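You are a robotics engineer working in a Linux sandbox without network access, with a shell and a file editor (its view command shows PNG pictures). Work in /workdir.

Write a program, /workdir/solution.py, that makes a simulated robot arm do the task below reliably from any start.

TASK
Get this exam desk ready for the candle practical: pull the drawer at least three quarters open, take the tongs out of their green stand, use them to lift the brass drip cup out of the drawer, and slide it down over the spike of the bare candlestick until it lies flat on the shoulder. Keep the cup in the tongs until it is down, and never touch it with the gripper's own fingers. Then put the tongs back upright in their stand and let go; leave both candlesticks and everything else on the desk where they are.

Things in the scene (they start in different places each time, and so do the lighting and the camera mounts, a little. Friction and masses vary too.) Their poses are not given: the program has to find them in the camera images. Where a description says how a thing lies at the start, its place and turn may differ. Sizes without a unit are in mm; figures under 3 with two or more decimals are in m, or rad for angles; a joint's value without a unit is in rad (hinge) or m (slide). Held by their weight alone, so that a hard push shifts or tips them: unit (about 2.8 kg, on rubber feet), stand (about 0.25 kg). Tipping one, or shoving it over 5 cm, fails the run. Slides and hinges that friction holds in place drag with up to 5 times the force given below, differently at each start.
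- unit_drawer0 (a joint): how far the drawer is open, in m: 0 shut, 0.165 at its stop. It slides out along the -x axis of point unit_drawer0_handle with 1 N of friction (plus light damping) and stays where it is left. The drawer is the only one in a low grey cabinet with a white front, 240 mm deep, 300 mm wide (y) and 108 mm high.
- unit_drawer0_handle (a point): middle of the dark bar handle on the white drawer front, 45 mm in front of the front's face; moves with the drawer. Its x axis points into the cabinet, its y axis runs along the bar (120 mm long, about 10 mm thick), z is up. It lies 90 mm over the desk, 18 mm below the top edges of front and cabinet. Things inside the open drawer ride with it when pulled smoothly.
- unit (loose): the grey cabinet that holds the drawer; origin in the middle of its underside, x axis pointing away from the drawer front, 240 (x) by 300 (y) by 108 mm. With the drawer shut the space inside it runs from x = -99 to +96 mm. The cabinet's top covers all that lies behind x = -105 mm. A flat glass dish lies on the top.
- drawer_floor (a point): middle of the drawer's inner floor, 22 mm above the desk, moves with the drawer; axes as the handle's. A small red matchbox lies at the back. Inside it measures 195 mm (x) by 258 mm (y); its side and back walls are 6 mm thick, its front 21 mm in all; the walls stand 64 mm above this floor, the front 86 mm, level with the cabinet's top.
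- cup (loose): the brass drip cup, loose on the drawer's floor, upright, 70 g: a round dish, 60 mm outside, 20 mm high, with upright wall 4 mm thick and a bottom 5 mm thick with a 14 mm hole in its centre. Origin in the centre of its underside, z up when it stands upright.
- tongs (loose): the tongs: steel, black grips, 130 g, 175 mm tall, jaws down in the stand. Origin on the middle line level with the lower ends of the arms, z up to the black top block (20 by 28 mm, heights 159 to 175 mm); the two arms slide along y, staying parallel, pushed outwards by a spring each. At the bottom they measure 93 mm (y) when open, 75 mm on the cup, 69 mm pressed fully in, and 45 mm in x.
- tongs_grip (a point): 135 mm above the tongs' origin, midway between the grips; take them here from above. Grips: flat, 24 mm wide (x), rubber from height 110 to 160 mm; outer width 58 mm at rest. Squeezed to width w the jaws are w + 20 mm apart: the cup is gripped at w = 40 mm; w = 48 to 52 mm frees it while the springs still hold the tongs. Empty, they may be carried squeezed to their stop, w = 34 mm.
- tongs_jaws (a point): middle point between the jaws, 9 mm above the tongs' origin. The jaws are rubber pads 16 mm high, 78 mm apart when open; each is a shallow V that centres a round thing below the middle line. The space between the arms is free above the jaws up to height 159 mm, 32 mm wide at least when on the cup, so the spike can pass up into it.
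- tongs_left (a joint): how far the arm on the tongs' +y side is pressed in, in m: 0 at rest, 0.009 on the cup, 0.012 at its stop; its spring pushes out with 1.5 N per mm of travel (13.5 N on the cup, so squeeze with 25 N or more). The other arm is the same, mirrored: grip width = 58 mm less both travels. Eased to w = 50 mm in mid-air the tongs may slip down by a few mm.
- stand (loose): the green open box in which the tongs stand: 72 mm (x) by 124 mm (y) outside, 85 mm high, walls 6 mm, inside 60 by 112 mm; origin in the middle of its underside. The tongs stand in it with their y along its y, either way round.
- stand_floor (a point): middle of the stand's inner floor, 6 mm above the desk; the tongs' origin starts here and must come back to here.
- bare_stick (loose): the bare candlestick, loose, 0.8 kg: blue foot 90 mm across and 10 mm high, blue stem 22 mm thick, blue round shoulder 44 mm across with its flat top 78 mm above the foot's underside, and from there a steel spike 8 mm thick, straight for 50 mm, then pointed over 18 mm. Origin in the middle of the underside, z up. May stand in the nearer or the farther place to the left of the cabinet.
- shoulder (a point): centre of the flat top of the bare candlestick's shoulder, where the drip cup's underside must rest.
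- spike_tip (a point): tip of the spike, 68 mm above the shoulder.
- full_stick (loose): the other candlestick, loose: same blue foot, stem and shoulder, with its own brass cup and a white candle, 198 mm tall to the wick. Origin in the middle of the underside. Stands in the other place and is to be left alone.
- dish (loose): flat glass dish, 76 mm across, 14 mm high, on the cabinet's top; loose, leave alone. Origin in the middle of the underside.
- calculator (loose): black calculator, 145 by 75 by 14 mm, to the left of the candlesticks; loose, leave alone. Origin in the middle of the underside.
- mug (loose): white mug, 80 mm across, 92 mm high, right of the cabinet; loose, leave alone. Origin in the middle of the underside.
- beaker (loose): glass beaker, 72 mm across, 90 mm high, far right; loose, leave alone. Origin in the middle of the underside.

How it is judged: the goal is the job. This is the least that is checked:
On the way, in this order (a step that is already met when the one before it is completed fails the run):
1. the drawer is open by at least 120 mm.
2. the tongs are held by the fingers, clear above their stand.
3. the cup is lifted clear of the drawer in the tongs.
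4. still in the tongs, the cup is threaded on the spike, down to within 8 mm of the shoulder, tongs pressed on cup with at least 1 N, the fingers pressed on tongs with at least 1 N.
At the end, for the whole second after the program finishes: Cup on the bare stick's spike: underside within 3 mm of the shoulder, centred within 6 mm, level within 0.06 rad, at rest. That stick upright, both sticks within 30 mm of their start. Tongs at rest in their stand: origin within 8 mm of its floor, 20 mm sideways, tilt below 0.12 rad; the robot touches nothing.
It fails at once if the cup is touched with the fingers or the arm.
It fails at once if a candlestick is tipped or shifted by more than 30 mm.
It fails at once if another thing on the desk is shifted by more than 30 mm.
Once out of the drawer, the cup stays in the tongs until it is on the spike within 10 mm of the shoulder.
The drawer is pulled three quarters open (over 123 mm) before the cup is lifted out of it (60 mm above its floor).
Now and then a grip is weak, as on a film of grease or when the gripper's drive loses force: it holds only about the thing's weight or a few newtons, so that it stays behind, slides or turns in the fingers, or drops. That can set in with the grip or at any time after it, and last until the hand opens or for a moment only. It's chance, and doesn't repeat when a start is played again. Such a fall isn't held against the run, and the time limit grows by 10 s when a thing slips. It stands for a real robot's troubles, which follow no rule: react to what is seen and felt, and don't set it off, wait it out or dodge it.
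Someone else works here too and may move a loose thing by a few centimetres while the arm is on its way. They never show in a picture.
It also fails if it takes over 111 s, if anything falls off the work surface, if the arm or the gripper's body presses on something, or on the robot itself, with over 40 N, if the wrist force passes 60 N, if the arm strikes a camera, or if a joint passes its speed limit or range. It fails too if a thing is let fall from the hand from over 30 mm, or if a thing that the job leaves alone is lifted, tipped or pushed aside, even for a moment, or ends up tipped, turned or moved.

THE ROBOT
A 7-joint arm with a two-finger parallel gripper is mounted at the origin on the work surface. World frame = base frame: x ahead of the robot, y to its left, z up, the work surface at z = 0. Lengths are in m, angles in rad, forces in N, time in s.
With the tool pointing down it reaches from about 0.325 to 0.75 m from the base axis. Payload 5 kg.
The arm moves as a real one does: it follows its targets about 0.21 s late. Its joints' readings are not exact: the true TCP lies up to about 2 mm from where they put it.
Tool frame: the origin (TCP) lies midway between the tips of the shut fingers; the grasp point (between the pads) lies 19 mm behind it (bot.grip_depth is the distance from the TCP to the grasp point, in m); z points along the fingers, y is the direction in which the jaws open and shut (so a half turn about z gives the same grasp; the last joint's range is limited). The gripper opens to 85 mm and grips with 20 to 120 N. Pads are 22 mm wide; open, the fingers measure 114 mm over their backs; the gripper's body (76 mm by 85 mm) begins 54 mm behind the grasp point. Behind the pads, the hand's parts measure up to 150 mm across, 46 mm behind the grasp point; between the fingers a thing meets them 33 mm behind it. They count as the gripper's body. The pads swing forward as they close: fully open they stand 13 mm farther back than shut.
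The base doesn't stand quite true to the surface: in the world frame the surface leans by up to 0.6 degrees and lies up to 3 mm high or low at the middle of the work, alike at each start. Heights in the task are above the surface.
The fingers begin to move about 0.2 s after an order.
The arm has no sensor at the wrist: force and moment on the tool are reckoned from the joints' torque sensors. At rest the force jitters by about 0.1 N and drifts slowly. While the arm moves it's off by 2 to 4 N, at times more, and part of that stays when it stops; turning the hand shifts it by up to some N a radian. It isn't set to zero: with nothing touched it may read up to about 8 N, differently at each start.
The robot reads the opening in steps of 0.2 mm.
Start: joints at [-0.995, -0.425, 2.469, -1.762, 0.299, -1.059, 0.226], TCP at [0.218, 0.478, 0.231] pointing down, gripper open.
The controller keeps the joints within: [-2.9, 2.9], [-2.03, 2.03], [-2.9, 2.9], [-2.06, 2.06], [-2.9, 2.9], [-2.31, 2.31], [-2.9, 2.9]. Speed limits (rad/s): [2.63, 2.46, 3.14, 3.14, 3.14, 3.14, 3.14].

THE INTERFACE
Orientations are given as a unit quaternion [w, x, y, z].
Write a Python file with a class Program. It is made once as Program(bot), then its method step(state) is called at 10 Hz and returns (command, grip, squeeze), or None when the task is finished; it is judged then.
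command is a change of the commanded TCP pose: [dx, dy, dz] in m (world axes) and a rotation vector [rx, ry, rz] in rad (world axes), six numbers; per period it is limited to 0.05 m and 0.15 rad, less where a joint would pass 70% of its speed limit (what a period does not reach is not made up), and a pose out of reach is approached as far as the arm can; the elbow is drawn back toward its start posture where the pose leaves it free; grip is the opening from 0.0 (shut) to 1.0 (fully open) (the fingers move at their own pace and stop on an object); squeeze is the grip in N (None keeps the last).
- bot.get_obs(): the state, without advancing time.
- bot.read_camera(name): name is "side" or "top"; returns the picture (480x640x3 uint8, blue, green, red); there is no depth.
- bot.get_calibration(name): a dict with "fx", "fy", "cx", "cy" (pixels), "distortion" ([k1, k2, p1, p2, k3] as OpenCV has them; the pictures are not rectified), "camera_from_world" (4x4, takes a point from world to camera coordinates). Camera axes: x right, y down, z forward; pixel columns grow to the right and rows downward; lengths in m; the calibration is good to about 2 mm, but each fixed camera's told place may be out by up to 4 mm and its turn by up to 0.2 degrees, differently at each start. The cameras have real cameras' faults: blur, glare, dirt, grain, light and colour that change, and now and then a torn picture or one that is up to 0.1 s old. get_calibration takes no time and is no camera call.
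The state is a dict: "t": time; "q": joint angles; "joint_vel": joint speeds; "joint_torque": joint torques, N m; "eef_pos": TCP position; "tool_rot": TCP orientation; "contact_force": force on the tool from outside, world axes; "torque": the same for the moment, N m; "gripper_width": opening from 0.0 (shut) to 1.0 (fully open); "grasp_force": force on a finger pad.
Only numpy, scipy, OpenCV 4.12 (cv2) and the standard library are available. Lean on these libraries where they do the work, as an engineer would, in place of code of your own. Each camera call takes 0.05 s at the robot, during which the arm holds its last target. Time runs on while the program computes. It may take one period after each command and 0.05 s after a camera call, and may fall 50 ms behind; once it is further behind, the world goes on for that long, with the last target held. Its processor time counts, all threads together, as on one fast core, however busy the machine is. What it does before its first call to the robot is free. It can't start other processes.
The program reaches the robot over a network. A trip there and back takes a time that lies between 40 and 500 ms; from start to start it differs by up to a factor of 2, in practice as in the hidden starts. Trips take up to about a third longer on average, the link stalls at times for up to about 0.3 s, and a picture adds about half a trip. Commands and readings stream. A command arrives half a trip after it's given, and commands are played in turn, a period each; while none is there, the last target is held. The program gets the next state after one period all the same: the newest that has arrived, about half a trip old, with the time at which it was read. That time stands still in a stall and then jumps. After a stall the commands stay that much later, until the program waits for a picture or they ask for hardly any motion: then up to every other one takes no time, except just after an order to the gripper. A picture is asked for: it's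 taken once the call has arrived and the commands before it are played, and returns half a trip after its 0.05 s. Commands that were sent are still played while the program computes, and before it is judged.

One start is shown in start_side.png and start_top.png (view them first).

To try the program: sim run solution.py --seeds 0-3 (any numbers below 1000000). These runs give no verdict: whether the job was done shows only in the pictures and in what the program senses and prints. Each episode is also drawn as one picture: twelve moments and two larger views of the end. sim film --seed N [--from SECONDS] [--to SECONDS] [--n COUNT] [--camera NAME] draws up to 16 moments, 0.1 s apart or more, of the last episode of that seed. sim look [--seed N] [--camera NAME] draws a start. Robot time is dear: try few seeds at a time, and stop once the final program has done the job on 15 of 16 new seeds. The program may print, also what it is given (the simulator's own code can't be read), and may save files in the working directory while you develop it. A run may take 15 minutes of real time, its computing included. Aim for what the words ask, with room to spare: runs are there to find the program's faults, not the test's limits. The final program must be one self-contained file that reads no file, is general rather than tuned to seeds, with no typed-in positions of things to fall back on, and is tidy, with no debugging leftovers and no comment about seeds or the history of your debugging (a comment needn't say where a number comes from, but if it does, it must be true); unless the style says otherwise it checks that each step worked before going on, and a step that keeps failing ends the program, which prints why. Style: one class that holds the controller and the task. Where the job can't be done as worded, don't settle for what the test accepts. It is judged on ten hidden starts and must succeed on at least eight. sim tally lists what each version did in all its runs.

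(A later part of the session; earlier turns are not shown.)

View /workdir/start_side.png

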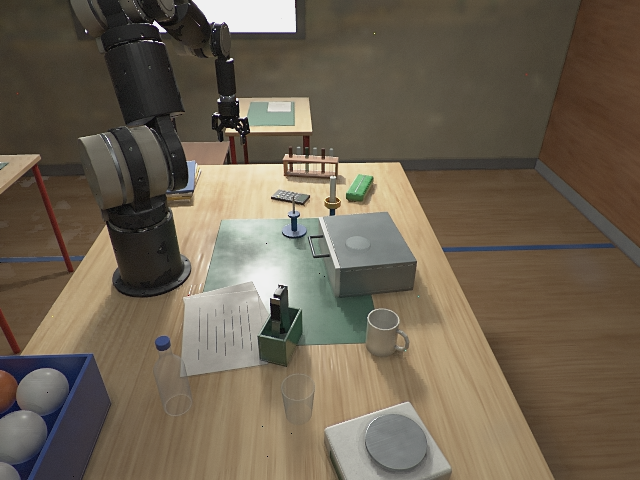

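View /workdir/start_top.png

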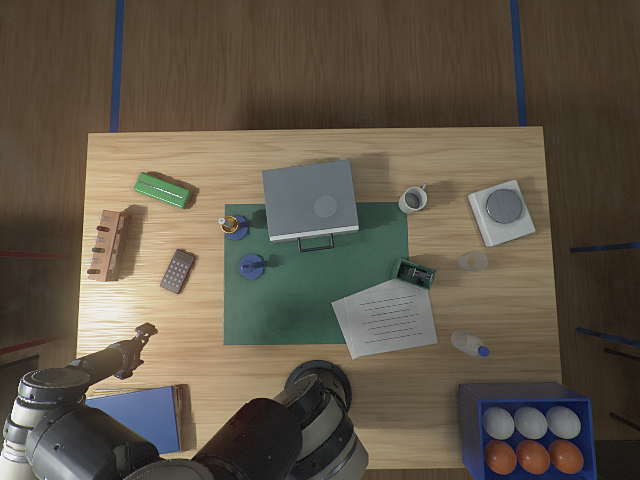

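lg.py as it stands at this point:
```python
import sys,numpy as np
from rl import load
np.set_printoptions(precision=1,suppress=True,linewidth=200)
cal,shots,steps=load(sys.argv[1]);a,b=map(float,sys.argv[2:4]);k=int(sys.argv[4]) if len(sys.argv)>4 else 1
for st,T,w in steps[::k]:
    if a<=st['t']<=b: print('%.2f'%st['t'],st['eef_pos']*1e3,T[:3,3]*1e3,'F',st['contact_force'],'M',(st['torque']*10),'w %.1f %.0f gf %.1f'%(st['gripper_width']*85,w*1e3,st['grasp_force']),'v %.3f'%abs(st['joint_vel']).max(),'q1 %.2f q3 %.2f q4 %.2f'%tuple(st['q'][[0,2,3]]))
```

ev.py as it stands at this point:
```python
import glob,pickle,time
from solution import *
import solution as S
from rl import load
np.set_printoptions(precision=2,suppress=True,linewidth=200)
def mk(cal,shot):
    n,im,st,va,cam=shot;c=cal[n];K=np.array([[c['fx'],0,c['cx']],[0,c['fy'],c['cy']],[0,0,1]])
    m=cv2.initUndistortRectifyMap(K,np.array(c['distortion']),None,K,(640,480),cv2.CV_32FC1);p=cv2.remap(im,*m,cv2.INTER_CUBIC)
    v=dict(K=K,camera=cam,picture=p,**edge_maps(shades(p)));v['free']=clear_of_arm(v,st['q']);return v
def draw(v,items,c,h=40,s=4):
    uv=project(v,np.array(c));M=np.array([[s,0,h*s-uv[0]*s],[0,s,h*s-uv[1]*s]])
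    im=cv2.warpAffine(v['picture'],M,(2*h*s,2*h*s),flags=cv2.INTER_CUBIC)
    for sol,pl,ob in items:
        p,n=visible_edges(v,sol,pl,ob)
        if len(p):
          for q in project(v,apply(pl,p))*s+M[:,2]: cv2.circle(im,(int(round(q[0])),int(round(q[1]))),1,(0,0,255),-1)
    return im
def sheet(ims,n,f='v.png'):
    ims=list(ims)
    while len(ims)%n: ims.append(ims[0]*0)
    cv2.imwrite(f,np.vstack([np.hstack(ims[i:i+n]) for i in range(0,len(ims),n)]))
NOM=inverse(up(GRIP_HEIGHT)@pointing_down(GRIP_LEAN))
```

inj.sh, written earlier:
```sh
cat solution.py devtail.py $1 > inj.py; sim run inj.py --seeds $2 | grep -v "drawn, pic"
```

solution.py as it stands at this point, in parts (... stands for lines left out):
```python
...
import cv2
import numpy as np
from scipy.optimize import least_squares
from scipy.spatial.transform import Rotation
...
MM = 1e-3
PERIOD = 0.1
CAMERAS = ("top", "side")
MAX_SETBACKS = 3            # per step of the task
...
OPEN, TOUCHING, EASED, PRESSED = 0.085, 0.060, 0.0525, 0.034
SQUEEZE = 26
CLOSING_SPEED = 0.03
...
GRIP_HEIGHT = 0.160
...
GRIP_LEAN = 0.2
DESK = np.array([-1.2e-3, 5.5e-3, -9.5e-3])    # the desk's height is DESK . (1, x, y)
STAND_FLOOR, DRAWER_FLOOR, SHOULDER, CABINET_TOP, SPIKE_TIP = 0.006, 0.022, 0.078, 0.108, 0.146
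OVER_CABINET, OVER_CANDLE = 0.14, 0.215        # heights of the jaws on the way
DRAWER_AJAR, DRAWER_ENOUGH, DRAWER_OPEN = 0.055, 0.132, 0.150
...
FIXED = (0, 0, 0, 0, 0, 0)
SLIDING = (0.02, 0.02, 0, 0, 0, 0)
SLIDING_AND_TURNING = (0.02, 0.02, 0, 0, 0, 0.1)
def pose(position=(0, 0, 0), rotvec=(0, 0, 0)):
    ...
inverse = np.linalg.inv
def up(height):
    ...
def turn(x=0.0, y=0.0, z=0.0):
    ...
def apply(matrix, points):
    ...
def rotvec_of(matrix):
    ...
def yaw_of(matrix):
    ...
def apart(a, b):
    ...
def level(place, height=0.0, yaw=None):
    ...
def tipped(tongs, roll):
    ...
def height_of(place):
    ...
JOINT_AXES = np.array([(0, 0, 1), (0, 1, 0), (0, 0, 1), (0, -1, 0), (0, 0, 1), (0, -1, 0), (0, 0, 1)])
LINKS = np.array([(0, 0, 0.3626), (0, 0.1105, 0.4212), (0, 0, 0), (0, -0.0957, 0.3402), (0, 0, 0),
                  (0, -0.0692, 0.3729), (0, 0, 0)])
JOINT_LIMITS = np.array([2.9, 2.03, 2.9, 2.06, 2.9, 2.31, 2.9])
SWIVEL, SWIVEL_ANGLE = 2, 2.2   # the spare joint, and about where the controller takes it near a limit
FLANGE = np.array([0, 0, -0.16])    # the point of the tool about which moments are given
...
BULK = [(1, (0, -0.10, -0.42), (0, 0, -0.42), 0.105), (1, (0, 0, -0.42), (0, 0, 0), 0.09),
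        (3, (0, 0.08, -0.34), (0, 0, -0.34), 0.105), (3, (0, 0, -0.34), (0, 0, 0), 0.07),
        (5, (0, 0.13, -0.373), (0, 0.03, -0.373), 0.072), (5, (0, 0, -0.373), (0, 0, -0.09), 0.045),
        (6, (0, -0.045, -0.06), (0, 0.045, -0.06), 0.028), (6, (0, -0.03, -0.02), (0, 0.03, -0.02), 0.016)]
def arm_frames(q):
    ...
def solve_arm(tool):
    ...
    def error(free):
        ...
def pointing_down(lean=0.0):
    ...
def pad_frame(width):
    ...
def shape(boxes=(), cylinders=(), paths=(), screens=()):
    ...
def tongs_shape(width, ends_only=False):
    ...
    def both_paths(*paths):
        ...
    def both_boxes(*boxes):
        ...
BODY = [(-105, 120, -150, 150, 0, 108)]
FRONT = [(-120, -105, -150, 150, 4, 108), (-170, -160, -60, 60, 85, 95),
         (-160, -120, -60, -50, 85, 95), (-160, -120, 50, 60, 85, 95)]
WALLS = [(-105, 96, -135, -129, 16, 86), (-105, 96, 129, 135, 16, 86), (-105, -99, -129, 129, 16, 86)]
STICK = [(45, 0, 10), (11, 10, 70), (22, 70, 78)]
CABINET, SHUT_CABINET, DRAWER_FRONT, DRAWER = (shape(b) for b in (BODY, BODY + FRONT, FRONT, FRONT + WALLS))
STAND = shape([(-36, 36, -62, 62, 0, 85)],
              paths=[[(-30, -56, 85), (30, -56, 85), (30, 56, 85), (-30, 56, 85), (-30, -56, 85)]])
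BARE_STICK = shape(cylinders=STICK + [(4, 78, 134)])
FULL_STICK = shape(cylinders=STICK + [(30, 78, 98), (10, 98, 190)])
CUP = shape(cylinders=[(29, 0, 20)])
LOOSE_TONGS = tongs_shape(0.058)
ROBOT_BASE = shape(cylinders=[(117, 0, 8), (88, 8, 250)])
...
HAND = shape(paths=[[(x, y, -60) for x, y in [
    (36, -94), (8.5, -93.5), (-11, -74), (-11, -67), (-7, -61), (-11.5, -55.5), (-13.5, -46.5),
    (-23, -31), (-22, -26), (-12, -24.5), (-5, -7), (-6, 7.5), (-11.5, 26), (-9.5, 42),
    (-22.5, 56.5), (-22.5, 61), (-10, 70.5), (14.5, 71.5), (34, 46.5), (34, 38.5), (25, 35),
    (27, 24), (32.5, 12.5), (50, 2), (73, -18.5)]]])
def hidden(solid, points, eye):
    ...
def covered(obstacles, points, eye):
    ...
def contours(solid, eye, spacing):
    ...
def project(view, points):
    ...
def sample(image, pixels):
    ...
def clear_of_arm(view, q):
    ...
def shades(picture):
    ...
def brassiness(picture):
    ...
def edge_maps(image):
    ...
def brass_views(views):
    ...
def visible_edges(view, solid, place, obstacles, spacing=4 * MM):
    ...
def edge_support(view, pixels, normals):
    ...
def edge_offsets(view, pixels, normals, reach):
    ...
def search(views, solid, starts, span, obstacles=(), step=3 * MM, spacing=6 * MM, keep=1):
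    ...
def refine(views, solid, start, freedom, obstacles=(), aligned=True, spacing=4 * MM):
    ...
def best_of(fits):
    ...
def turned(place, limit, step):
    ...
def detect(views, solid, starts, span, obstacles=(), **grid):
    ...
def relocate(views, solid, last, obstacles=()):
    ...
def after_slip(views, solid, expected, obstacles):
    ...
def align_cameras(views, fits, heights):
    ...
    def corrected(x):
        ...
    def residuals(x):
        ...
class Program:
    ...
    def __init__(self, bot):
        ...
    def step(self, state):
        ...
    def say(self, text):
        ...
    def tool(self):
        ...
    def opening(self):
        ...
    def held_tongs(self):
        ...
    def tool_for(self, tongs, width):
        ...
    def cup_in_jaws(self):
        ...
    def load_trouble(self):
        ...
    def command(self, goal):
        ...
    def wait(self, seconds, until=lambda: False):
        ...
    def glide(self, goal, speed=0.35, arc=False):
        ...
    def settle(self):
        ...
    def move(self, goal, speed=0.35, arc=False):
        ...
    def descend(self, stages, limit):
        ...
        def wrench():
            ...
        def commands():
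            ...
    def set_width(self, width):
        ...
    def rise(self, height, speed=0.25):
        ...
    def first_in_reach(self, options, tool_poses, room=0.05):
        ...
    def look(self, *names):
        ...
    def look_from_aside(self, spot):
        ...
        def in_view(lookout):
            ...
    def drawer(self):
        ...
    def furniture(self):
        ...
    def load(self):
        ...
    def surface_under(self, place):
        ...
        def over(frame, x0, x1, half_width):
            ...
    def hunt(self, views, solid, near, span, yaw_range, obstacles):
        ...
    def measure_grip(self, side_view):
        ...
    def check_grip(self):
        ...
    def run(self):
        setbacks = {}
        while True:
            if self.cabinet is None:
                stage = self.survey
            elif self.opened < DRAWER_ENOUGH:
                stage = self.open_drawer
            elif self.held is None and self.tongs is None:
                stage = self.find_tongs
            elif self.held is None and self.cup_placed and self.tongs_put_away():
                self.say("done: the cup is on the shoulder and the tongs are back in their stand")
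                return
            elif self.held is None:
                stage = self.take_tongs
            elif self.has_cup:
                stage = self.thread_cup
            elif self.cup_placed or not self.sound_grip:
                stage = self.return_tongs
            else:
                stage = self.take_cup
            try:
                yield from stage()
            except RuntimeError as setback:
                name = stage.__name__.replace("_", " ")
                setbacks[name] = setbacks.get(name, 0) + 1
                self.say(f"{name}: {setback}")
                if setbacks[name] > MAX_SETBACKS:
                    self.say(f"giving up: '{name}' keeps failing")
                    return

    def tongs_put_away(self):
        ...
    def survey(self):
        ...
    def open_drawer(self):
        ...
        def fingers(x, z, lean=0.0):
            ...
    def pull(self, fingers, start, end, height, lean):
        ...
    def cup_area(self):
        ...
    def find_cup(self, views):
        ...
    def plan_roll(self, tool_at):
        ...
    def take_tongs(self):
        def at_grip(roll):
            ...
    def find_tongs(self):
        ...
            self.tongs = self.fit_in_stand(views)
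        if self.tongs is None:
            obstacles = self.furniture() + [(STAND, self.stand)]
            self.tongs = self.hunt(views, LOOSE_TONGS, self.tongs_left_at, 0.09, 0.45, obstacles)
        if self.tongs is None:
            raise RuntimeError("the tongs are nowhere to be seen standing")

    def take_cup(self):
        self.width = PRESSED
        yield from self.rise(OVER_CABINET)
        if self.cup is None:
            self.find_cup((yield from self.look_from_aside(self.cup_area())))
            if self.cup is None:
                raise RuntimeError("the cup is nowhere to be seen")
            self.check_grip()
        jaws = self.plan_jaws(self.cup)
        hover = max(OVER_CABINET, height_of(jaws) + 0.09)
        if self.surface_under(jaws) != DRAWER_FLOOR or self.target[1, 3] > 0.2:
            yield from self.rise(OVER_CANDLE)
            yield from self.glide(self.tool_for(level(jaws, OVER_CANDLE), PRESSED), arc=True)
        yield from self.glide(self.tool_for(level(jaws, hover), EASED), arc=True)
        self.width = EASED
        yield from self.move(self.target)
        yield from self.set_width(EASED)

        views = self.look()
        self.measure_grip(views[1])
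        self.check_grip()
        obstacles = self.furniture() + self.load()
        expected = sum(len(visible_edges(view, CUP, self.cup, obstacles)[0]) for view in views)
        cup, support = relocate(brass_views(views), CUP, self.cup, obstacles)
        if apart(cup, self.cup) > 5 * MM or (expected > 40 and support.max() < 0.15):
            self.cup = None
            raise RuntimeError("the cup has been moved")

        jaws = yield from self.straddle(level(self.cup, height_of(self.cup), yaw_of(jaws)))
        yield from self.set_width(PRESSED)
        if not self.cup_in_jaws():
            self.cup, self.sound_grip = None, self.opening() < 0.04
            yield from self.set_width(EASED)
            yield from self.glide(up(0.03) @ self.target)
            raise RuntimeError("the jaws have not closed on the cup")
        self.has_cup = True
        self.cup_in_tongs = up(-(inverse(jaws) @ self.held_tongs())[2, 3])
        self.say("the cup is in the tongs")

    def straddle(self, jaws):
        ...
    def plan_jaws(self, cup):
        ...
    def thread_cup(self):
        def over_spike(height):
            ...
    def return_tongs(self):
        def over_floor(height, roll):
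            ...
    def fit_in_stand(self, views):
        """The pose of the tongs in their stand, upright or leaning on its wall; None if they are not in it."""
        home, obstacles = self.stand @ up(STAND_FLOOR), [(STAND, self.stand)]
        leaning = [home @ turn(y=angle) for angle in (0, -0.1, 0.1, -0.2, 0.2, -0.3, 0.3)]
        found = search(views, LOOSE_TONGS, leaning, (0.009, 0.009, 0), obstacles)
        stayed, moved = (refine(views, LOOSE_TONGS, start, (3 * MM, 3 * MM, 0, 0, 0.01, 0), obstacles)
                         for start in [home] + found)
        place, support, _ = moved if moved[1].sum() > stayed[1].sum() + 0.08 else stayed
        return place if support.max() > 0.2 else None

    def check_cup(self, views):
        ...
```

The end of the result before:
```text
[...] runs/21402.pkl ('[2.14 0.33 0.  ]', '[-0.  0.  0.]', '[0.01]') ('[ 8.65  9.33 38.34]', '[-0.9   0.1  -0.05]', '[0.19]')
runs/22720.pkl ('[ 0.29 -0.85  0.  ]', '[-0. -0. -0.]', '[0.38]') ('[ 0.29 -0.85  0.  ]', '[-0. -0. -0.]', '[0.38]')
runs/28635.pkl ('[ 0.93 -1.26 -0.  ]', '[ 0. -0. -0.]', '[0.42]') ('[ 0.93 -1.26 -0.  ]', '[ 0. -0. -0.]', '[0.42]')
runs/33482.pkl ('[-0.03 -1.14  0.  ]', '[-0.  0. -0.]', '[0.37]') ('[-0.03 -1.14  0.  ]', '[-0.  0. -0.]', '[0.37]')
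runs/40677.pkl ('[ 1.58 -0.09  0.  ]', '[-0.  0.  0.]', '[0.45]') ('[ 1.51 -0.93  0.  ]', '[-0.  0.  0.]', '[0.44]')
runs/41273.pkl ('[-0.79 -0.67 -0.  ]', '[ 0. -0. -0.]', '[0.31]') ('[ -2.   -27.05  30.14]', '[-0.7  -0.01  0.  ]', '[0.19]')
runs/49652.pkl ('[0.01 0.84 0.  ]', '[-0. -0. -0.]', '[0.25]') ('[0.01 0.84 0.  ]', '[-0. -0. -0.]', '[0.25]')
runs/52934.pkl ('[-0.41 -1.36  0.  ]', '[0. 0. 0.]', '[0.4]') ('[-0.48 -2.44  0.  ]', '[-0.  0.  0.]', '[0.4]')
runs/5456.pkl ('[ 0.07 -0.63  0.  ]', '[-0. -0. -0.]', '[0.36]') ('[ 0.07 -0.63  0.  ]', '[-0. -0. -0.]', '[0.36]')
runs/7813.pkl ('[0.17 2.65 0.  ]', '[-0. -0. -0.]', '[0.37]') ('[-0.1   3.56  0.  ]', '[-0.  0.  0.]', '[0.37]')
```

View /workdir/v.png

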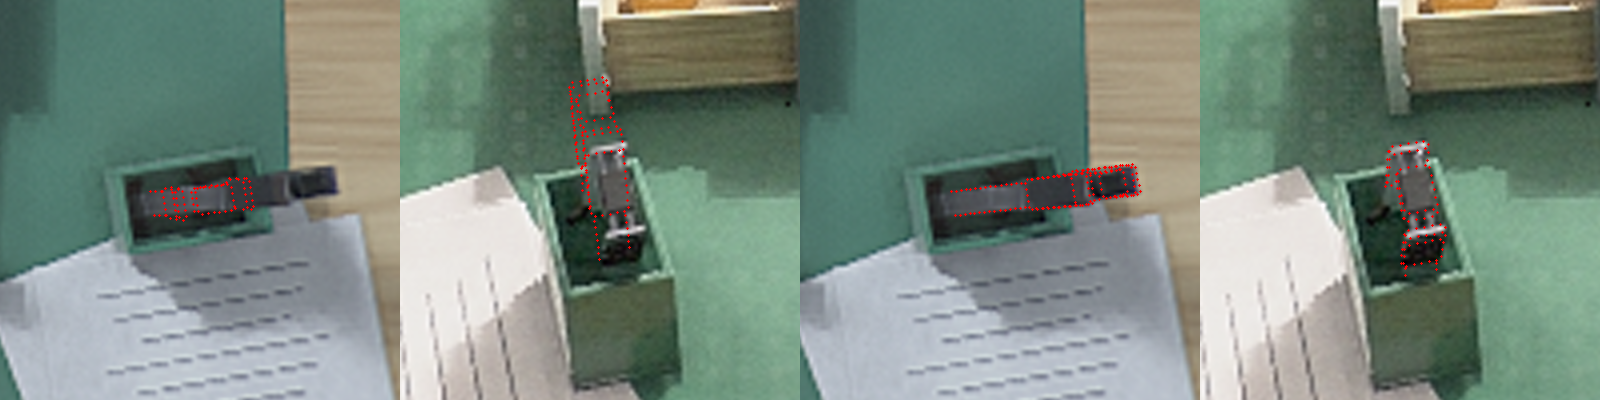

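```bash
cd /workdir && python3 - <<'E'
s=open('solution.py').read()
a=s[s.index("        leaning = [home @ turn"):s.index("                         for start in [home] + found)")]
s=s.replace(a,"""        leaning = [tipped(home, roll) @ turn(y=pitch) for roll in (0, -0.5, 0.5, -0.6, 0.6, -0.7, 0.7)
                   for pitch in (0, -0.1, 0.1, -0.2, 0.2, -0.3, 0.3)]
        found = search(views, LOOSE_TONGS, leaning, (0.009, 0.024, 0), obstacles)
        stayed, moved = (refine(views, LOOSE_TONGS, start, (3 * MM, 3 * MM, 0, 0.01, 0.01, 0), obstacles)
""")
open('solution.py','w').write(s)
E
sh inj.sh injB.py 5
```

```text
seed 5: ran (58.28 s, 1.22 s of it while the program computed)
  peaks (forces smoothed over 0.04 s; joint_speed as a share of its limit): {'wrist_N': 9.62, 'joint_speed': 0.54}
  printed:
    runs/21402.pkl
          .  5.8 reloc SHUT_CABINET [-0.06  0.09] [0.67 0.56]
          . 17.2 reloc CABINET [ 0.24 -0.48] [0.63 0.51]
     17.2 s: the drawer is 149 mm open
          . 17.2 cup [-60.43 -16.12  22.  ]
          . 17.2 roll 0.00 [ 0.39 -0.23]
          . 19.2 reloc STAND [0. 0.] [0.45]
          . 22.4 INJECT tongs drop
     23.6 s: take tongs: the tongs slipped out of the fingers
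          . 30.2 reloc STAND [ 0.1  -1.08] [0.4  0.45]
          . 30.2 in stand [ 2.36 21.17 31.92] [0.6  0.01 0.  ]
          . 30.2 roll -0.27 [ 0.39 -0.23]
     40.8 s: take tongs: the arm does not get to its goal
          . 40.8 roll -0.27 [ 0.39 -0.23]
     48.8 s: take tongs: the arm does not get to its goal
          . 48.8 roll -0.27 [ 0.39 -0.23]
     56.8 s: take tongs: the arm does not get to its goal
     56.8 s: giving up: 'take tongs' keeps failing
1 run
```

```bash
cd /workdir && python3 lg.py 21402 30 41 5; cat > t14.py <<'E'
from ev import *
cal,shots,_=load(21402);stand=shots[-1][3]['stand']
for R in (.6,-.6):
  T=pose((0,0,0))@stand@pose((.002,.035*R,.032))@turn(x=R)
  for lean in (.2,0,-.2,.4):
    print(R,lean,[round(solve_arm(T@up(GRIP_HEIGHT)@turn(x=r)@pointing_down(lean)@inverse(pad_frame(EASED)))[1].item(),2) for r in (0,-.1,-.2,-.3,-.4,-.5,-.6)])
E
python3 t14.py
```

```text
30.61 [379.9 330.  370. ] [383.7 325.9 368.2] F [ 3.8 -5.9 -0.9] M [-17.5 -13.3   3.8] w 85.0 85 gf 0.0 v 0.001 q1 -1.60 q3 2.47 q4 -1.32
31.11 [386.8 322.5 366.6] [423.6 274.  348.5] F [ 3.7 -5.2 -0.9] M [-16.5 -13.6   3.1] w 85.0 85 gf 0.0 v 0.178 q1 -1.62 q3 2.48 q4 -1.33
31.61 [431.7 261.8 345.5] [487.4 137.9 312.3] F [ 4.6 -5.  -1.4] M [-17.3 -16.3   1.8] w 85.0 85 gf 0.0 v 0.576 q1 -1.79 q3 2.51 q4 -1.37
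32.11 [493.6 115.6 308.4] [504.5 -67.5 269.1] F [ 4.7 -5.7 -1.8] M [-19.3 -16.3   2.9] w 85.0 85 gf 0.0 v 0.922 q1 -2.17 q3 2.55 q4 -1.39
32.61 [501.5 -90.  264.6] [ 458.9 -225.3  230.6] F [ 4.7 -6.1 -1.3] M [-17.8 -14.    3. ] w 85.0 85 gf 0.0 v 0.883 q1 -2.64 q3 2.62 q4 -1.36
33.11 [ 451.8 -236.2  231. ] [ 419.3 -294.8  207. ] F [ 5.6 -6.5 -1.1] M [-17.4 -16.1  -0.3] w 85.0 85 gf 0.0 v 1.502 q1 -2.89 q3 2.39 q4 -1.31
33.61 [ 408.6 -277.7  203. ] [ 412.3 -304.9  202.9] F [ 4.4 -6.7 -1.7] M [-19.9 -14.8   4.5] w 85.0 85 gf 0.0 v 0.206 q1 -2.90 q3 1.99 q4 -1.36
34.11 [ 403.5 -279.1  202.2] [ 412.3 -304.9  202.9] F [ 5.4 -6.  -0.3] M [-14.8 -13.4   0.9] w 85.0 85 gf 0.0 v 0.007 q1 -2.90 q3 1.98 q4 -1.38
34.61 [ 403.7 -278.9  202.7] [ 412.3 -304.9  202.9] F [ 5.2 -6.  -0.4] M [-15.4 -13.9   1.1] w 85.0 85 gf 0.0 v 0.001 q1 -2.90 q3 1.98 q4 -1.38
35.11 [ 403.7 -278.9  202.7] [ 409.4 -295.9  202.9] F [ 5.2 -5.8 -0.4] M [-15.3 -13.8   1. ] w 85.0 85 gf 0.0 v 0.000 q1 -2.90 q3 1.98 q4 -1.38
35.61 [ 404.5 -278.9  203. ] [ 412.3 -304.9  202.9] F [ 5.2 -5.7 -0.2] M [-14.3 -13.2   0.8] w 85.0 85 gf 0.0 v 0.010 q1 -2.90 q3 1.98 q4 -1.38
36.11 [ 405.2 -278.7  203.8] [ 412.3 -304.9  202.9] F [ 5.2 -5.4 -0.8] M [-14.7 -14.1   0. ] w 85.0 85 gf 0.0 v 0.005 q1 -2.90 q3 2.00 q4 -1.38
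36.61 [ 404.6 -278.6  203.1] [ 412.3 -304.9  202.9] F [ 5.4 -5.1 -0.7] M [-14.1 -14.5  -0.7] w 85.0 85 gf 0.0 v 0.001 q1 -2.90 q3 2.00 q4 -1.38
37.11 [ 404.6 -278.7  203. ] [ 411.6 -302.4  203. ] F [ 5.2 -5.  -0.8] M [-14.  -14.6  -1.1] w 85.0 85 gf 0.0 v 0.053 q1 -2.90 q3 2.00 q4 -1.38
37.61 [ 404.4 -278.5  203. ] [ 412.3 -304.9  202.9] F [ 4.7 -5.9 -0.5] M [-16.  -13.1   2.5] w 85.0 85 gf 0.0 v 0.049 q1 -2.90 q3 1.99 q4 -1.38
38.11 [ 404.8 -278.6  203.4] [ 412.3 -304.9  202.9] F [ 5.1 -5.6 -1. ] M [-15.8 -14.4   1. ] w 85.0 85 gf 0.0 v 0.008 q1 -2.90 q3 2.00 q4 -1.38
38.61 [ 404.5 -278.8  203.1] [ 412.3 -304.9  202.9] F [ 4.9 -5.9 -1.1] M [-16.3 -13.9   1.9] w 85.0 85 gf 0.0 v 0.001 q1 -2.90 q3 2.00 q4 -1.38
39.11 [ 404.5 -278.9  203.1] [ 411.6 -302.4  203. ] F [ 4.9 -6.1 -0.8] M [-16.3 -13.8   1.9] w 85.0 85 gf 0.0 v 0.050 q1 -2.90 q3 2.00 q4 -1.38
39.61 [ 404.4 -278.8  202.9] [ 412.3 -304.9  202.9] F [ 4.3 -6.  -0.8] M [-16.7 -12.7   3.4] w 85.0 85 gf 0.0 v 0.007 q1 -2.90 q3 1.98 q4 -1.38
40.11 [ 404.6 -278.8  203.3] [ 412.3 -304.9  202.9] F [ 4.3 -6.1 -0.9] M [-16.3 -12.4   3.5] w 85.0 85 gf 0.0 v 0.001 q1 -2.90 q3 1.98 q4 -1.37
40.61 [ 404.6 -278.8  203.3] [ 412.3 -304.9  202.9] F [ 4.3 -6.  -0.7] M [-16.3 -12.3   3.5] w 85.0 85 gf 0.0 v 0.001 q1 -2.90 q3 1.98 q4 -1.37
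0.6 0.2 [-0.27, -0.2, -0.12, -0.04, 0.05, 0.14, 0.23]
0.6 0 [-0.3, -0.22, -0.14, -0.05, 0.04, 0.14, 0.15]
0.6 -0.2 [-0.33, -0.26, -0.18, -0.09, 0.0, 0.1, 0.01]
0.6 0.4 [-0.26, -0.19, -0.11, -0.04, 0.04, 0.12, 0.2]
-0.6 0.2 [-0.22, -0.22, -0.21, -0.19, -0.17, -0.14, -0.1]
-0.6 0 [-0.43, -0.41, -0.38, -0.36, -0.32, -0.29, -0.25]
-0.6 -0.2 [-0.91, -0.53, -0.51, -0.48, -0.46, -0.43, -0.39]
-0.6 0.4 [0.01, 0.0, 0.0, 0.01, 0.02, 0.04, 0.07]
```

```bash
cd /workdir && cat > injB.py <<'E'

_Dev = Program
class Program(_Dev):
    a = b = None
    def step(s, st):
        r = super().step(st)
        if r is None: return r
        t = st['t']
        if s.a is None and s.held is not None and s.width < .05: s.a = t + .35; _log('INJECT tongs drop')
        if s.b is None and s.has_cup: s.b = t + .4; _log('INJECT cup drop')
        if s.a is not None and s.a < t < s.a + 1: return r[0], 0.064 / OPEN, r[2]
        if s.b is not None and s.b < t < s.b + .5: return r[0], 0.052 / OPEN, r[2]
        return r
E
sh inj.sh injB.py 14
```

```text
seed 14: ran (65.73 s, 1.33 s of it while the program computed)
  peaks (forces smoothed over 0.04 s; joint_speed as a share of its limit): {'wrist_N': 8.49, 'joint_speed': 0.65}
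  printed:
    runs/41783.pkl
          .  8.0 reloc SHUT_CABINET [0.14 0.5 ] [0.71 0.48]
          . 18.8 reloc CABINET [ 0.4  -0.02] [0.61 0.42]
     18.8 s: the drawer is 149 mm open
          . 18.8 cup [-35.29   4.96  22.  ]
          . 18.8 roll -0.03 [ 0.37 -0.41]
          . 21.3 reloc STAND [0. 0.] [0.51]
          . 24.0 INJECT tongs drop
     26.0 s: take tongs: the tongs slipped out of the fingers
          . 34.0 reloc STAND [-0.11  0.06] [0.51 0.44]
          . 34.0 in stand [ 4.24 16.99 26.95] [ 0.49 -0.01 -0.  ]
          . 34.0 roll -0.27 [ 0.37 -0.41]
     46.2 s: take tongs: the arm does not get to its goal
          . 46.2 roll -0.27 [ 0.37 -0.41]
     55.2 s: take tongs: the arm does not get to its goal
          . 55.2 roll -0.27 [ 0.37 -0.41]
     64.2 s: take tongs: the arm does not get to its goal
     64.2 s: giving up: 'take tongs' keeps failing
1 run
```

```bash
cd /workdir && python3 lg.py 41783 23.8 26 1; sim film --seed 14 --from 24.6 --to 26.2 --n 16 --camera top
```

```text
23.80 [ 367.2 -408.4  149.3] [ 367.2 -408.3  153.6] F [2.6 3.1 8.1] M [ 0.3  3.1 -3.8] w 53.3 53 gf 4.7 v 0.001 q1 -2.89 q3 2.31 q4 -1.71
23.90 [ 367.2 -408.4  149.3] [ 367.2 -408.3  155.1] F [2.9 3.  8.1] M [ 0.4  3.1 -3.8] w 53.3 53 gf 4.7 v 0.001 q1 -2.89 q3 2.31 q4 -1.71
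24.00 [ 367.2 -408.4  149.3] [ 367.2 -408.3  156.5] F [2.8 2.9 7.8] M [ 0.4  3.  -3.9] w 53.3 50 gf 4.7 v 0.002 q1 -2.89 q3 2.31 q4 -1.71
24.10 [ 367.  -408.6  149.5] [ 367.2 -408.2  160.8] F [ 3.3  2.7 -1.1] M [-0.2 -0.3 -4.1] w 53.3 47 gf 3.9 v 0.017 q1 -2.89 q3 2.31 q4 -1.71
24.20 [ 365.9 -408.4  150.8] [ 367.2 -408.2  167.8] F [ 3.   2.9 -2.4] M [-0.9 -0.5 -4.3] w 53.3 44 gf 3.8 v 0.051 q1 -2.89 q3 2.31 q4 -1.71
24.30 [ 366.2 -408.7  153.2] [ 367.2 -408.1  177.2] F [ 2.6  2.  -2.7] M [-1.2 -1.1 -3.4] w 53.3 43 gf 3.8 v 0.040 q1 -2.89 q3 2.31 q4 -1.70
24.40 [ 366.9 -408.5  155.4] [ 367.2 -408.   188.6] F [ 2.2  2.1 -3. ] M [-1.2 -1.6 -2.9] w 52.8 43 gf 4.0 v 0.053 q1 -2.89 q3 2.31 q4 -1.70
24.50 [ 366.9 -408.2  158.2] [ 367.2 -408.   201.3] F [ 2.2  1.8 -3. ] M [-1.4 -1.7 -2.7] w 49.8 43 gf 6.2 v 0.092 q1 -2.89 q3 2.30 q4 -1.70
24.60 [ 366.8 -408.2  163. ] [ 367.2 -407.9  215. ] F [ 2.5  1.2 -3. ] M [-1.  -1.5 -2.7] w 46.8 43 gf 8.4 v 0.143 q1 -2.88 q3 2.29 q4 -1.69
24.70 [ 366.9 -408.2  170.4] [ 367.2 -407.8  229.1] F [ 2.8  1.5 -3.1] M [-1.2 -1.5 -3.1] w 44.0 43 gf 10.6 v 0.193 q1 -2.88 q3 2.28 q4 -1.69
24.80 [ 367.2 -408.1  180.2] [ 367.2 -407.7  242.8] F [ 2.3  3.2 -3.2] M [-1.3 -1.2 -3.6] w 43.8 43 gf 10.8 v 0.236 q1 -2.87 q3 2.27 q4 -1.68
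24.90 [ 367.5 -408.   191.8] [ 367.2 -407.6  255.6] F [ 1.9  2.7 -1.9] M [-0.3 -0.9 -2.9] w 57.5 43 gf 0.8 v 0.278 q1 -2.87 q3 2.26 q4 -1.67
25.00 [ 367.8 -407.9  204.6] [ 367.2 -407.5  266.9] F [ 2.3  3.  -0.8] M [-1.3 -0.7 -3.4] w 63.9 43 gf 0.0 v 0.305 q1 -2.86 q3 2.24 q4 -1.65
25.10 [ 367.9 -407.8  218.1] [ 367.2 -407.5  276.3] F [ 1.9  2.6 -1.3] M [-1.5 -1.  -2.9] w 63.9 43 gf 0.0 v 0.320 q1 -2.85 q3 2.22 q4 -1.64
25.20 [ 368.  -407.6  231.8] [ 367.2 -407.4  283.3] F [ 0.8  1.6 -1.5] M [-1.2 -1.7 -1.4] w 63.9 43 gf 0.0 v 0.321 q1 -2.84 q3 2.21 q4 -1.62
25.30 [ 368.1 -407.5  245.1] [ 367.2 -407.4  287.6] F [ 1.9  2.3 -1.4] M [-1.4 -1.1 -2.9] w 63.9 43 gf 0.0 v 0.310 q1 -2.84 q3 2.19 q4 -1.60
25.40 [ 368.1 -407.5  257.4] [ 367.2 -407.4  289.1] F [ 1.2  1.8 -2.2] M [-1.9 -1.8 -2. ] w 63.9 43 gf 0.0 v 0.283 q1 -2.83 q3 2.18 q4 -1.59
25.50 [ 368.  -407.4  268. ] [ 367.2 -407.4  289.1] F [ 1.2  2.6 -2. ] M [-2.1 -1.8 -2.4] w 63.9 40 gf 0.0 v 0.242 q1 -2.83 q3 2.17 q4 -1.57
25.60 [ 367.8 -407.4  276.5] [ 367.2 -407.4  289.1] F [ 1.4  2.2 -1.7] M [-1.8 -1.6 -2.3] w 63.9 37 gf 0.0 v 0.190 q1 -2.82 q3 2.16 q4 -1.55
25.70 [ 367.5 -407.4  282.6] [ 367.2 -407.4  289.1] F [ 1.6  2.3 -1.6] M [-1.9 -1.4 -2.6] w 63.9 34 gf 0.0 v 0.128 q1 -2.82 q3 2.15 q4 -1.54
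25.80 [ 367.4 -407.4  286.3] [ 367.2 -407.4  289.1] F [ 0.9  2.3 -1.7] M [-1.8 -1.8 -1.9] w 63.5 34 gf 0.0 v 0.069 q1 -2.82 q3 2.15 q4 -1.54
25.90 [ 367.2 -407.3  287.9] [ 367.2 -407.4  289.1] F [ 1.1  2.4 -1.7] M [-1.8 -1.6 -2.3] w 49.8 34 gf 0.0 v 0.028 q1 -2.82 q3 2.15 q4 -1.53
26.00 [ 367.1 -407.3  288.4] [ 367.2 -407.4  289.1] F [ 1.5  2.6 -1.6] M [-1.7 -1.5 -2.5] w 39.6 34 gf 0.0 v 0.012 q1 -2.82 q3 2.15 q4 -1.53
picture: /workdir/pics/part_2_14.png
```

```bash
cd /workdir && python3 - <<'E'
s=open('solution.py').read()
def r(a,b):
    global s
    assert s.count(a)==1,a
    s=s.replace(a,b)
r("""            elif self.held is None:
                stage = self.take_tongs
""","""            elif self.held is None:
                stage = self.right_tongs if abs(self.tongs[2, 1]) > 0.25 else self.take_tongs
""")
r("""    def take_cup(self):
""",'''    def right_tongs(self):
        """Push tongs that have toppled against an end of the stand upright, with the shut fingers' side."""
        def fingers(y, z, roll, yaw):
            return self.stand @ pose((x, y, z), (roll, 0, 0)) @ pointing_down(1.5 * GRIP_LEAN) @ turn(z=yaw)

        side = -np.sign(self.tongs[2, 1])
        x, y, z = apply(inverse(self.stand) @ self.tongs, np.array([0, 0.029 * side, 0.175]))
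        start, end = (y + 0.024 * side, z - 0.018), (0.036 * side, 0.16)
        angles = [(roll, yaw) for roll in np.arange(0, -0.5, -0.08) for yaw in (np.pi / 2, -np.pi / 2)]
        angles = self.first_in_reach(angles, lambda angles: [fingers(*start, *angles), fingers(*end, *angles)])
        self.width = 0
        yield from self.move(up(0.07) @ fingers(*start, *angles), arc=True)
        yield from self.glide(fingers(*start, *angles), 0.1)
        yield from self.glide(fingers(*end, *angles), 0.05)
        yield from self.glide(fingers(end[0] + 0.01 * side, end[1], *angles))
        yield from self.move(up(0.08) @ self.target)
        self.width = OPEN
        views = self.look("side")
        self.stand = relocate(views, STAND, self.stand)[0]
        self.tongs = self.fit_in_stand(views)
        if self.tongs is None or abs(self.tongs[2, 1]) > 0.25:
            raise RuntimeError("the tongs have not come upright")

    def take_cup(self):
''')
open('solution.py','w').write(s)
E
cat > t14.py <<'E'
from ev import *
for f in sorted(glob.glob('runs/*')):
  cal,shots,_=load(f);stand=shots[-1][3]['stand'];o=[]
  for side in(-1,1):
    fingers=lambda y,z,roll,yaw: stand @ pose((0, y, z), (roll, 0, 0)) @ pointing_down(1.5 * GRIP_LEAN) @ turn(z=yaw)
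    for a in [(roll, yaw) for roll in np.arange(0, -0.5, -0.08) for yaw in (np.pi / 2, -np.pi / 2)]:
        q,m=solve_arm(fingers(.126*side,.142,*a));m=min(m,solve_arm(fingers(.036*side,.16,*a))[1])
        if m>.05:break
    o.append('%.2f %.2f room %.2f %s'%(*a,m,q))
  print(f,stand[:2,3],o)
E
python3 t14.py
```

```text
runs/10580.pkl [ 0.44 -0.28] ['-0.24 1.57 room 0.06 [-2.84 -1.09  2.2  -1.45  0.54 -1.2   1.1 ]', '0.00 1.57 room 0.22 [-2.51 -0.98  2.2  -1.59  0.76 -1.32  1.22]']
runs/14482.pkl [ 0.44 -0.38] ['-0.40 1.57 room 0.06 [-2.84 -1.14  2.2  -1.47  0.42 -0.91  0.84]', '0.00 1.57 room 0.11 [-2.57 -0.94  2.2  -1.71  0.63 -1.16  0.74]']
runs/16548.pkl [ 0.43 -0.29] ['-0.24 1.57 room 0.11 [-2.79 -1.08  2.2  -1.48  0.51 -1.09  0.86]', '0.00 1.57 room 0.27 [-2.39 -0.89  2.2  -1.79  0.66 -1.17  0.94]']
runs/19407.pkl [ 0.43 -0.17] ['0.00 1.57 room 0.11 [-2.79 -0.99  2.2  -1.55  0.72 -1.31  1.07]', '0.00 1.57 room 0.42 [-2.32 -0.95  2.2  -1.63  0.82 -1.32  1.45]']
runs/21402.pkl [ 0.39 -0.23] ['0.00 1.57 room 0.08 [-2.82 -1.03  2.2  -1.51  0.64 -1.26  0.71]', '0.00 1.57 room 0.09 [-2.19 -0.79  2.2  -1.97  0.67 -1.1   1.07]']
runs/22720.pkl [ 0.38 -0.31] ['-0.24 1.57 room 0.09 [-2.81 -1.03  2.2  -1.62  0.5  -1.    0.82]', '0.00 1.57 room 0.13 [-2.39 -0.82  2.2  -1.93  0.64 -1.09  0.94]']
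runs/28635.pkl [ 0.39 -0.21] ['0.00 1.57 room 0.07 [-2.83 -0.98  2.2  -1.6   0.68 -1.26  0.92]', '0.00 1.57 room 0.24 [-2.28 -0.86  2.2  -1.82  0.76 -1.22  1.31]']
runs/33482.pkl [ 0.41 -0.22] ['-0.08 1.57 room 0.09 [-2.81 -1.    2.2  -1.58  0.64 -1.24  1.03]', '0.00 1.57 room 0.35 [-2.36 -0.91  2.2  -1.71  0.78 -1.27  1.33]']
runs/40677.pkl [ 0.42 -0.42] ['-0.48 1.57 room 0.06 [-2.84 -1.14  2.2  -1.58  0.39 -0.74  0.83]', '-0.08 1.57 room 0.12 [-2.55 -0.89  2.2  -1.84  0.55 -1.02  0.72]']
runs/41273.pkl [ 0.42 -0.37] ['-0.48 1.57 room 0.08 [-2.82 -1.15  2.2  -1.54  0.38 -0.96  1.18]', '0.00 1.57 room 0.06 [-2.64 -0.98  2.2  -1.59  0.7  -1.29  1.03]']
runs/41783.pkl [ 0.37 -0.41] ['-0.40 1.57 room 0.06 [-2.84 -1.06  2.2  -1.69  0.45 -0.69  0.62]', '0.00 1.57 room 0.07 [-2.55 -0.8   2.2  -1.99  0.54 -0.96  0.55]']
runs/49652.pkl [ 0.42 -0.41] ['-0.48 -1.57 room -0.09 [-2.99 -1.21  2.2  -1.33  0.39 -1.14 -1.86]', '-0.24 1.57 room 0.07 [-2.66 -1.08  2.2  -1.45  0.59 -1.3   1.36]']
runs/52934.pkl [ 0.46 -0.34] ['-0.40 1.57 room 0.09 [-2.81 -1.16  2.2  -1.42  0.42 -1.03  1.03]', '0.00 1.57 room 0.13 [-2.56 -0.99  2.2  -1.58  0.69 -1.28  0.95]']
runs/5456.pkl [ 0.42 -0.19] ['0.00 1.57 room 0.17 [-2.73 -1.04  2.2  -1.46  0.64 -1.27  0.7 ]', '0.00 1.57 room 0.11 [-2.11 -0.8   2.2  -1.95  0.67 -1.1   1.04]']
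runs/7813.pkl [ 0.39 -0.27] ['-0.24 1.57 room 0.09 [-2.81 -1.02  2.2  -1.63  0.53 -1.13  1.13]', '0.00 1.57 room 0.26 [-2.47 -0.91  2.2  -1.71  0.76 -1.27  1.27]']
```

```bash
cd /workdir && python3 - <<'E'
s=open('solution.py').read()
a=s[s.index("        def fingers(y, z, roll, yaw):"):s.index("        yield from self.move(up(0.08) @ self.target)")]
s=s.replace(a,'''        def fingers(y, z, roll):
            return self.stand @ pose((x, y, z), (roll, 0, 0)) @ pointing_down(1.5 * GRIP_LEAN) @ turn(z=np.pi / 2)

        side = -np.sign(self.tongs[2, 1])
        x, y, z = apply(inverse(self.stand) @ self.tongs, np.array([0, 0.029 * side, 0.175]))
        start, end = (y + 0.024 * side, z - 0.018), (0.036 * side, 0.16)
        roll = self.first_in_reach(np.arange(0, -0.5, -0.04), lambda roll: [fingers(*start, roll)], room=0.015)
        self.width = 0
        yield from self.move(up(0.07) @ fingers(*start, roll), arc=True)
        yield from self.glide(fingers(*start, roll), 0.1)
        yield from self.glide(fingers(*end, roll), 0.05)
        yield from self.glide(fingers(0.046 * side, 0.16, roll))
''')
open('solution.py','w').write(s)
E
sh inj.sh injB.py 14
```

```text
seed 14: ran (108.09 s, 1.71 s of it while the program computed)
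  peaks (forces smoothed over 0.04 s; joint_speed as a share of its limit): {'wrist_N': 11.26, 'joint_speed': 0.46}
  printed:
    runs/41783.pkl
          .  8.0 reloc SHUT_CABINET [0.12 0.57] [0.71 0.49]
          . 18.7 reloc CABINET [ 0.42 -0.14] [0.6 0.4]
     18.7 s: the drawer is 149 mm open
          . 18.7 cup [-35.2    4.77  22.  ]
          . 18.7 roll -0.03 [ 0.37 -0.41]
          . 21.1 reloc STAND [0. 0.] [0.51]
          . 23.7 INJECT tongs drop
     25.7 s: take tongs: the tongs slipped out of the fingers
          . 33.7 reloc STAND [-0.18  0.05] [0.51 0.45]
          . 33.7 in stand [ 4.06 16.73 26.8 ] [ 0.49 -0.01 -0.  ]
          . 44.4 reloc STAND [0. 0.] [0.53]
          . 44.4 in stand [3.46 8.65 6.  ] [-0. -0.  0.]
          . 44.4 roll 0.00 [ 0.37 -0.41]
          . 47.5 reloc STAND [0. 0.] [0.53]
          . 52.9 grip [  0.44  -0.   160.52] pitch -0.001 None w 34.4 F 17.09
     52.9 s: the tongs are in the hand
          . 55.9 grip [  1.17  -0.   161.14] pitch 0.000 None w 52.6 F 3.92
          . 55.9 reloc CUP [0. 0.] [0.   0.52]
          . 60.6 descend None h 25.4
     62.3 s: the cup is in the tongs
          . 62.3 INJECT cup drop
     63.4 s: thread cup: the cup slipped out of the tongs
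          . 66.1 cup [-33.6   14.93  22.  ]
          . 69.0 grip [  1.35  -0.   161.1 ] pitch 0.002 None w 52.6 F 3.90
          . 69.0 reloc CUP [0. 0.] [0.   0.46]
          . 73.6 descend None h 25.3
     75.3 s: the cup is in the tongs
          . 81.6 reloc BARE_STICK [-0.06 -0.26] [0.48 0.48]
          . 82.7 cup in tongs [ 2.54  1.34 -0.73] yaw 2.20 [0.54 0.39]
          . 89.3 descend (array([-0.9 , -0.29,  8.53]), 0.9) h 79.0
     90.4 s: the cup is down on the shoulder
          . 91.3 roll -0.03 [ 0.37 -0.41]
          . 98.3 grip [  0.33  -0.   161.26] pitch 0.003 None w 34.4 F 17.08
          . 98.3 reloc STAND [0. 0.] [0.13 0.56]
          .104.2 descend (array([ 0.1 , -0.93,  7.05]), 2.1) h 5.5
          .106.7 in stand [1.93 0.31 6.  ] [-0.  0.  0.]
    106.7 s: done: the cup is on the shoulder and the tongs are back in their stand
1 run
```

```bash
cd /workdir && cat > injC.py <<'E'

_Dev = Program
class Program(_Dev):
    weak = None
    def step(s, st):
        r = super().step(st)
        if r is None: return r
        if s.weak is None and s.has_cup and TRIG(s): s.weak = True; _log('INJECT weak drive')
        if s.weak and s.order > .06: s.weak = False
        if s.weak: return r[0], max(r[1], 0.054 / OPEN), r[2]
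        return r
E
cp injC.py injC1.py; echo 'TRIG = lambda s: s.target[1, 3] > .2 and height_of(s.held_tongs()) < .125' >> injC1.py
cp injC.py injC2.py; echo 'TRIG = lambda s: s.target[1, 3] > .2 and height_of(s.held_tongs()) < .19' >> injC2.py
sh inj.sh injC1.py 15;  sh inj.sh injC2.py 16
```

```text
seed 15: stopped at 111.01 s: out of time (111.01 s, 1.78 s of it while the program computed)
  peaks (forces smoothed over 0.04 s; joint_speed as a share of its limit): {'wrist_N': 24.18, 'joint_speed': 0.36}
  printed:
    runs/15031.pkl
          .  7.4 reloc SHUT_CABINET [0.12 1.33] [0.66 0.63]
          . 18.2 reloc CABINET [ 0.29 -0.24] [0.57 0.63]
     18.2 s: the drawer is 149 mm open
          . 18.2 cup [-38.78 -53.15  22.  ]
          . 18.2 roll -0.09 [ 0.44 -0.39]
          . 20.8 reloc STAND [0. 0.] [0.48]
          . 25.9 grip [  0.87   0.   160.86] pitch 0.001 None w 34.4 F 17.15
     25.9 s: the tongs are in the hand
          . 28.7 grip [  1.12   0.   161.26] pitch -0.001 None w 52.6 F 3.94
          . 28.7 reloc CUP [0. 0.] [0.   0.52]
          . 33.4 descend None h 25.6
     35.0 s: the cup is in the tongs
          . 40.8 reloc BARE_STICK [0.03 0.26] [0.43 0.5 ]
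          . 42.0 cup in tongs [ 2.54  0.19 -1.19] yaw 1.50 [0.35 0.37]
          . 44.3 INJECT weak drive
     44.8 s: thread cup: the cup slipped out of the tongs
          . 51.8 cup [-241.65  354.6    78.  ]
     51.8 s: take cup: the grip on the tongs is weak
          . 51.8 roll -0.06 [ 0.44 -0.39]
          . 54.2 grip [  0.91   0.   162.38] pitch 0.001 None w 53.9 F 2.73
          . 54.2 reloc STAND [0. 0.] [0.   0.49]
          . 60.5 descend (array([ 0.34, -0.2 ,  4.49]), 1.7) h 8.8
          . 63.0 in stand [1.76 1.36 6.  ] [-0. -0. -0.]
          . 63.0 roll -0.06 [ 0.44 -0.39]
          . 64.2 reloc STAND [0. 0.] [0.48]
          . 69.4 grip [  0.34   0.   160.22] pitch -0.004 None w 34.4 F 17.79
     69.4 s: the tongs are in the hand
          . 76.2 grip [  0.42  -0.   160.62] pitch -0.001 None w 52.6 F 4.35
          . 76.2 reloc CUP [0.09 1.04] [0.5  0.52]
          . 81.2 descend (array([-0.45, -0.44,  3.88]), 2.0) h 93.0
     81.2 s: a jaw came down on the cup's rim; shifting
          . 85.1 descend None h 81.3
     86.8 s: the cup is in the tongs
          . 92.4 reloc BARE_STICK [ 0.2 -1.4] [0.46 0.49]
          . 94.4 cup in tongs [ 3.54  0.05 -0.88] yaw 1.50 [0.35 0.37]
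          .101.1 descend (array([-0.49, -0.77,  5.43]), 1.0) h 77.3
    102.2 s: the cup is down on the shoulder
          .103.1 roll -0.06 [ 0.44 -0.39]
          .109.7 grip [  0.14   0.11 162.29] pitch 0.030 None w 34.4 F 17.19
          .109.7 reloc STAND [0. 0.] [0.   0.49]
1 run
seed 16: stopped at 111.01 s: out of time (111.01 s, 1.93 s of it while the program computed)
  peaks (forces smoothed over 0.04 s; joint_speed as a share of its limit): {'wrist_N': 21.12, 'joint_speed': 0.39}
  printed:
    runs/417.pkl
          .  7.9 reloc SHUT_CABINET [0.1  0.75] [0.56 0.58]
          . 19.0 reloc CABINET [ 0.32 -0.18] [0.57 0.57]
     19.0 s: the drawer is 149 mm open
          . 19.0 cup [-36.81 -70.21  22.  ]
          . 19.0 roll -0.06 [ 0.48 -0.35]
          . 21.6 reloc STAND [0. 0.] [0.57]
          . 26.9 grip [  0.89   0.   159.95] pitch 0.001 None w 34.4 F 17.93
     26.9 s: the tongs are in the hand
          . 29.7 grip [  1.73   0.   159.9 ] pitch 0.004 None w 52.6 F 4.29
          . 29.7 reloc CUP [0. 0.] [0.   0.36]
          . 34.4 descend None h 25.3
     36.1 s: the cup is in the tongs
          . 40.7 INJECT weak drive
          . 41.8 reloc BARE_STICK [-0.01  0.18] [0.45 0.39]
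     42.0 s: thread cup: the cup slipped out of the tongs
          . 47.8 cup [-179.14  357.94    0.  ]
     47.8 s: take cup: the grip on the tongs is weak
          . 47.8 roll -0.03 [ 0.48 -0.35]
          . 50.5 grip [  1.15  -0.   160.89] pitch 0.001 None w 53.9 F 2.72
          . 50.5 reloc STAND [0. 0.] [0.   0.56]
          . 56.9 descend (array([-0.21, -0.95,  4.74]), 2.1) h 7.0
          . 59.6 in stand [ 1.75 -0.15  6.  ] [-0. -0.  0.]
          . 59.6 roll -0.06 [ 0.48 -0.35]
          . 61.1 reloc STAND [0. 0.] [0.56]
          . 66.4 grip [ -0.12   0.   160.3 ] pitch 0.000 None w 34.4 F 17.86
     66.4 s: the tongs are in the hand
          . 74.1 grip [  0.32   0.   160.49] pitch -0.001 None w 52.6 F 4.17
          . 74.1 reloc CUP [ 12.52 -29.86] [0.16 0.38]
     74.1 s: take cup: the cup has been moved
          . 80.4 cup [-176.92  337.4    78.  ]
          . 85.7 grip [  0.46   0.   160.69] pitch -0.001 None w 52.6 F 4.13
          . 85.7 reloc CUP [-0.41 -0.08] [0.54 0.52]
          . 90.1 descend None h 81.2
     91.8 s: the cup is in the tongs
          . 96.7 reloc BARE_STICK [-0.2  0.5] [0.39 0.46]
          . 97.8 cup in tongs [ 1.85 -0.14 -1.42] yaw 1.50 [0.41 0.31]
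          .104.8 descend (array([-0.6 ,  0.76,  9.32]), 1.6) h 77.4
    105.9 s: the cup is down on the shoulder
          .106.8 roll -0.03 [ 0.48 -0.35]
1 run
```

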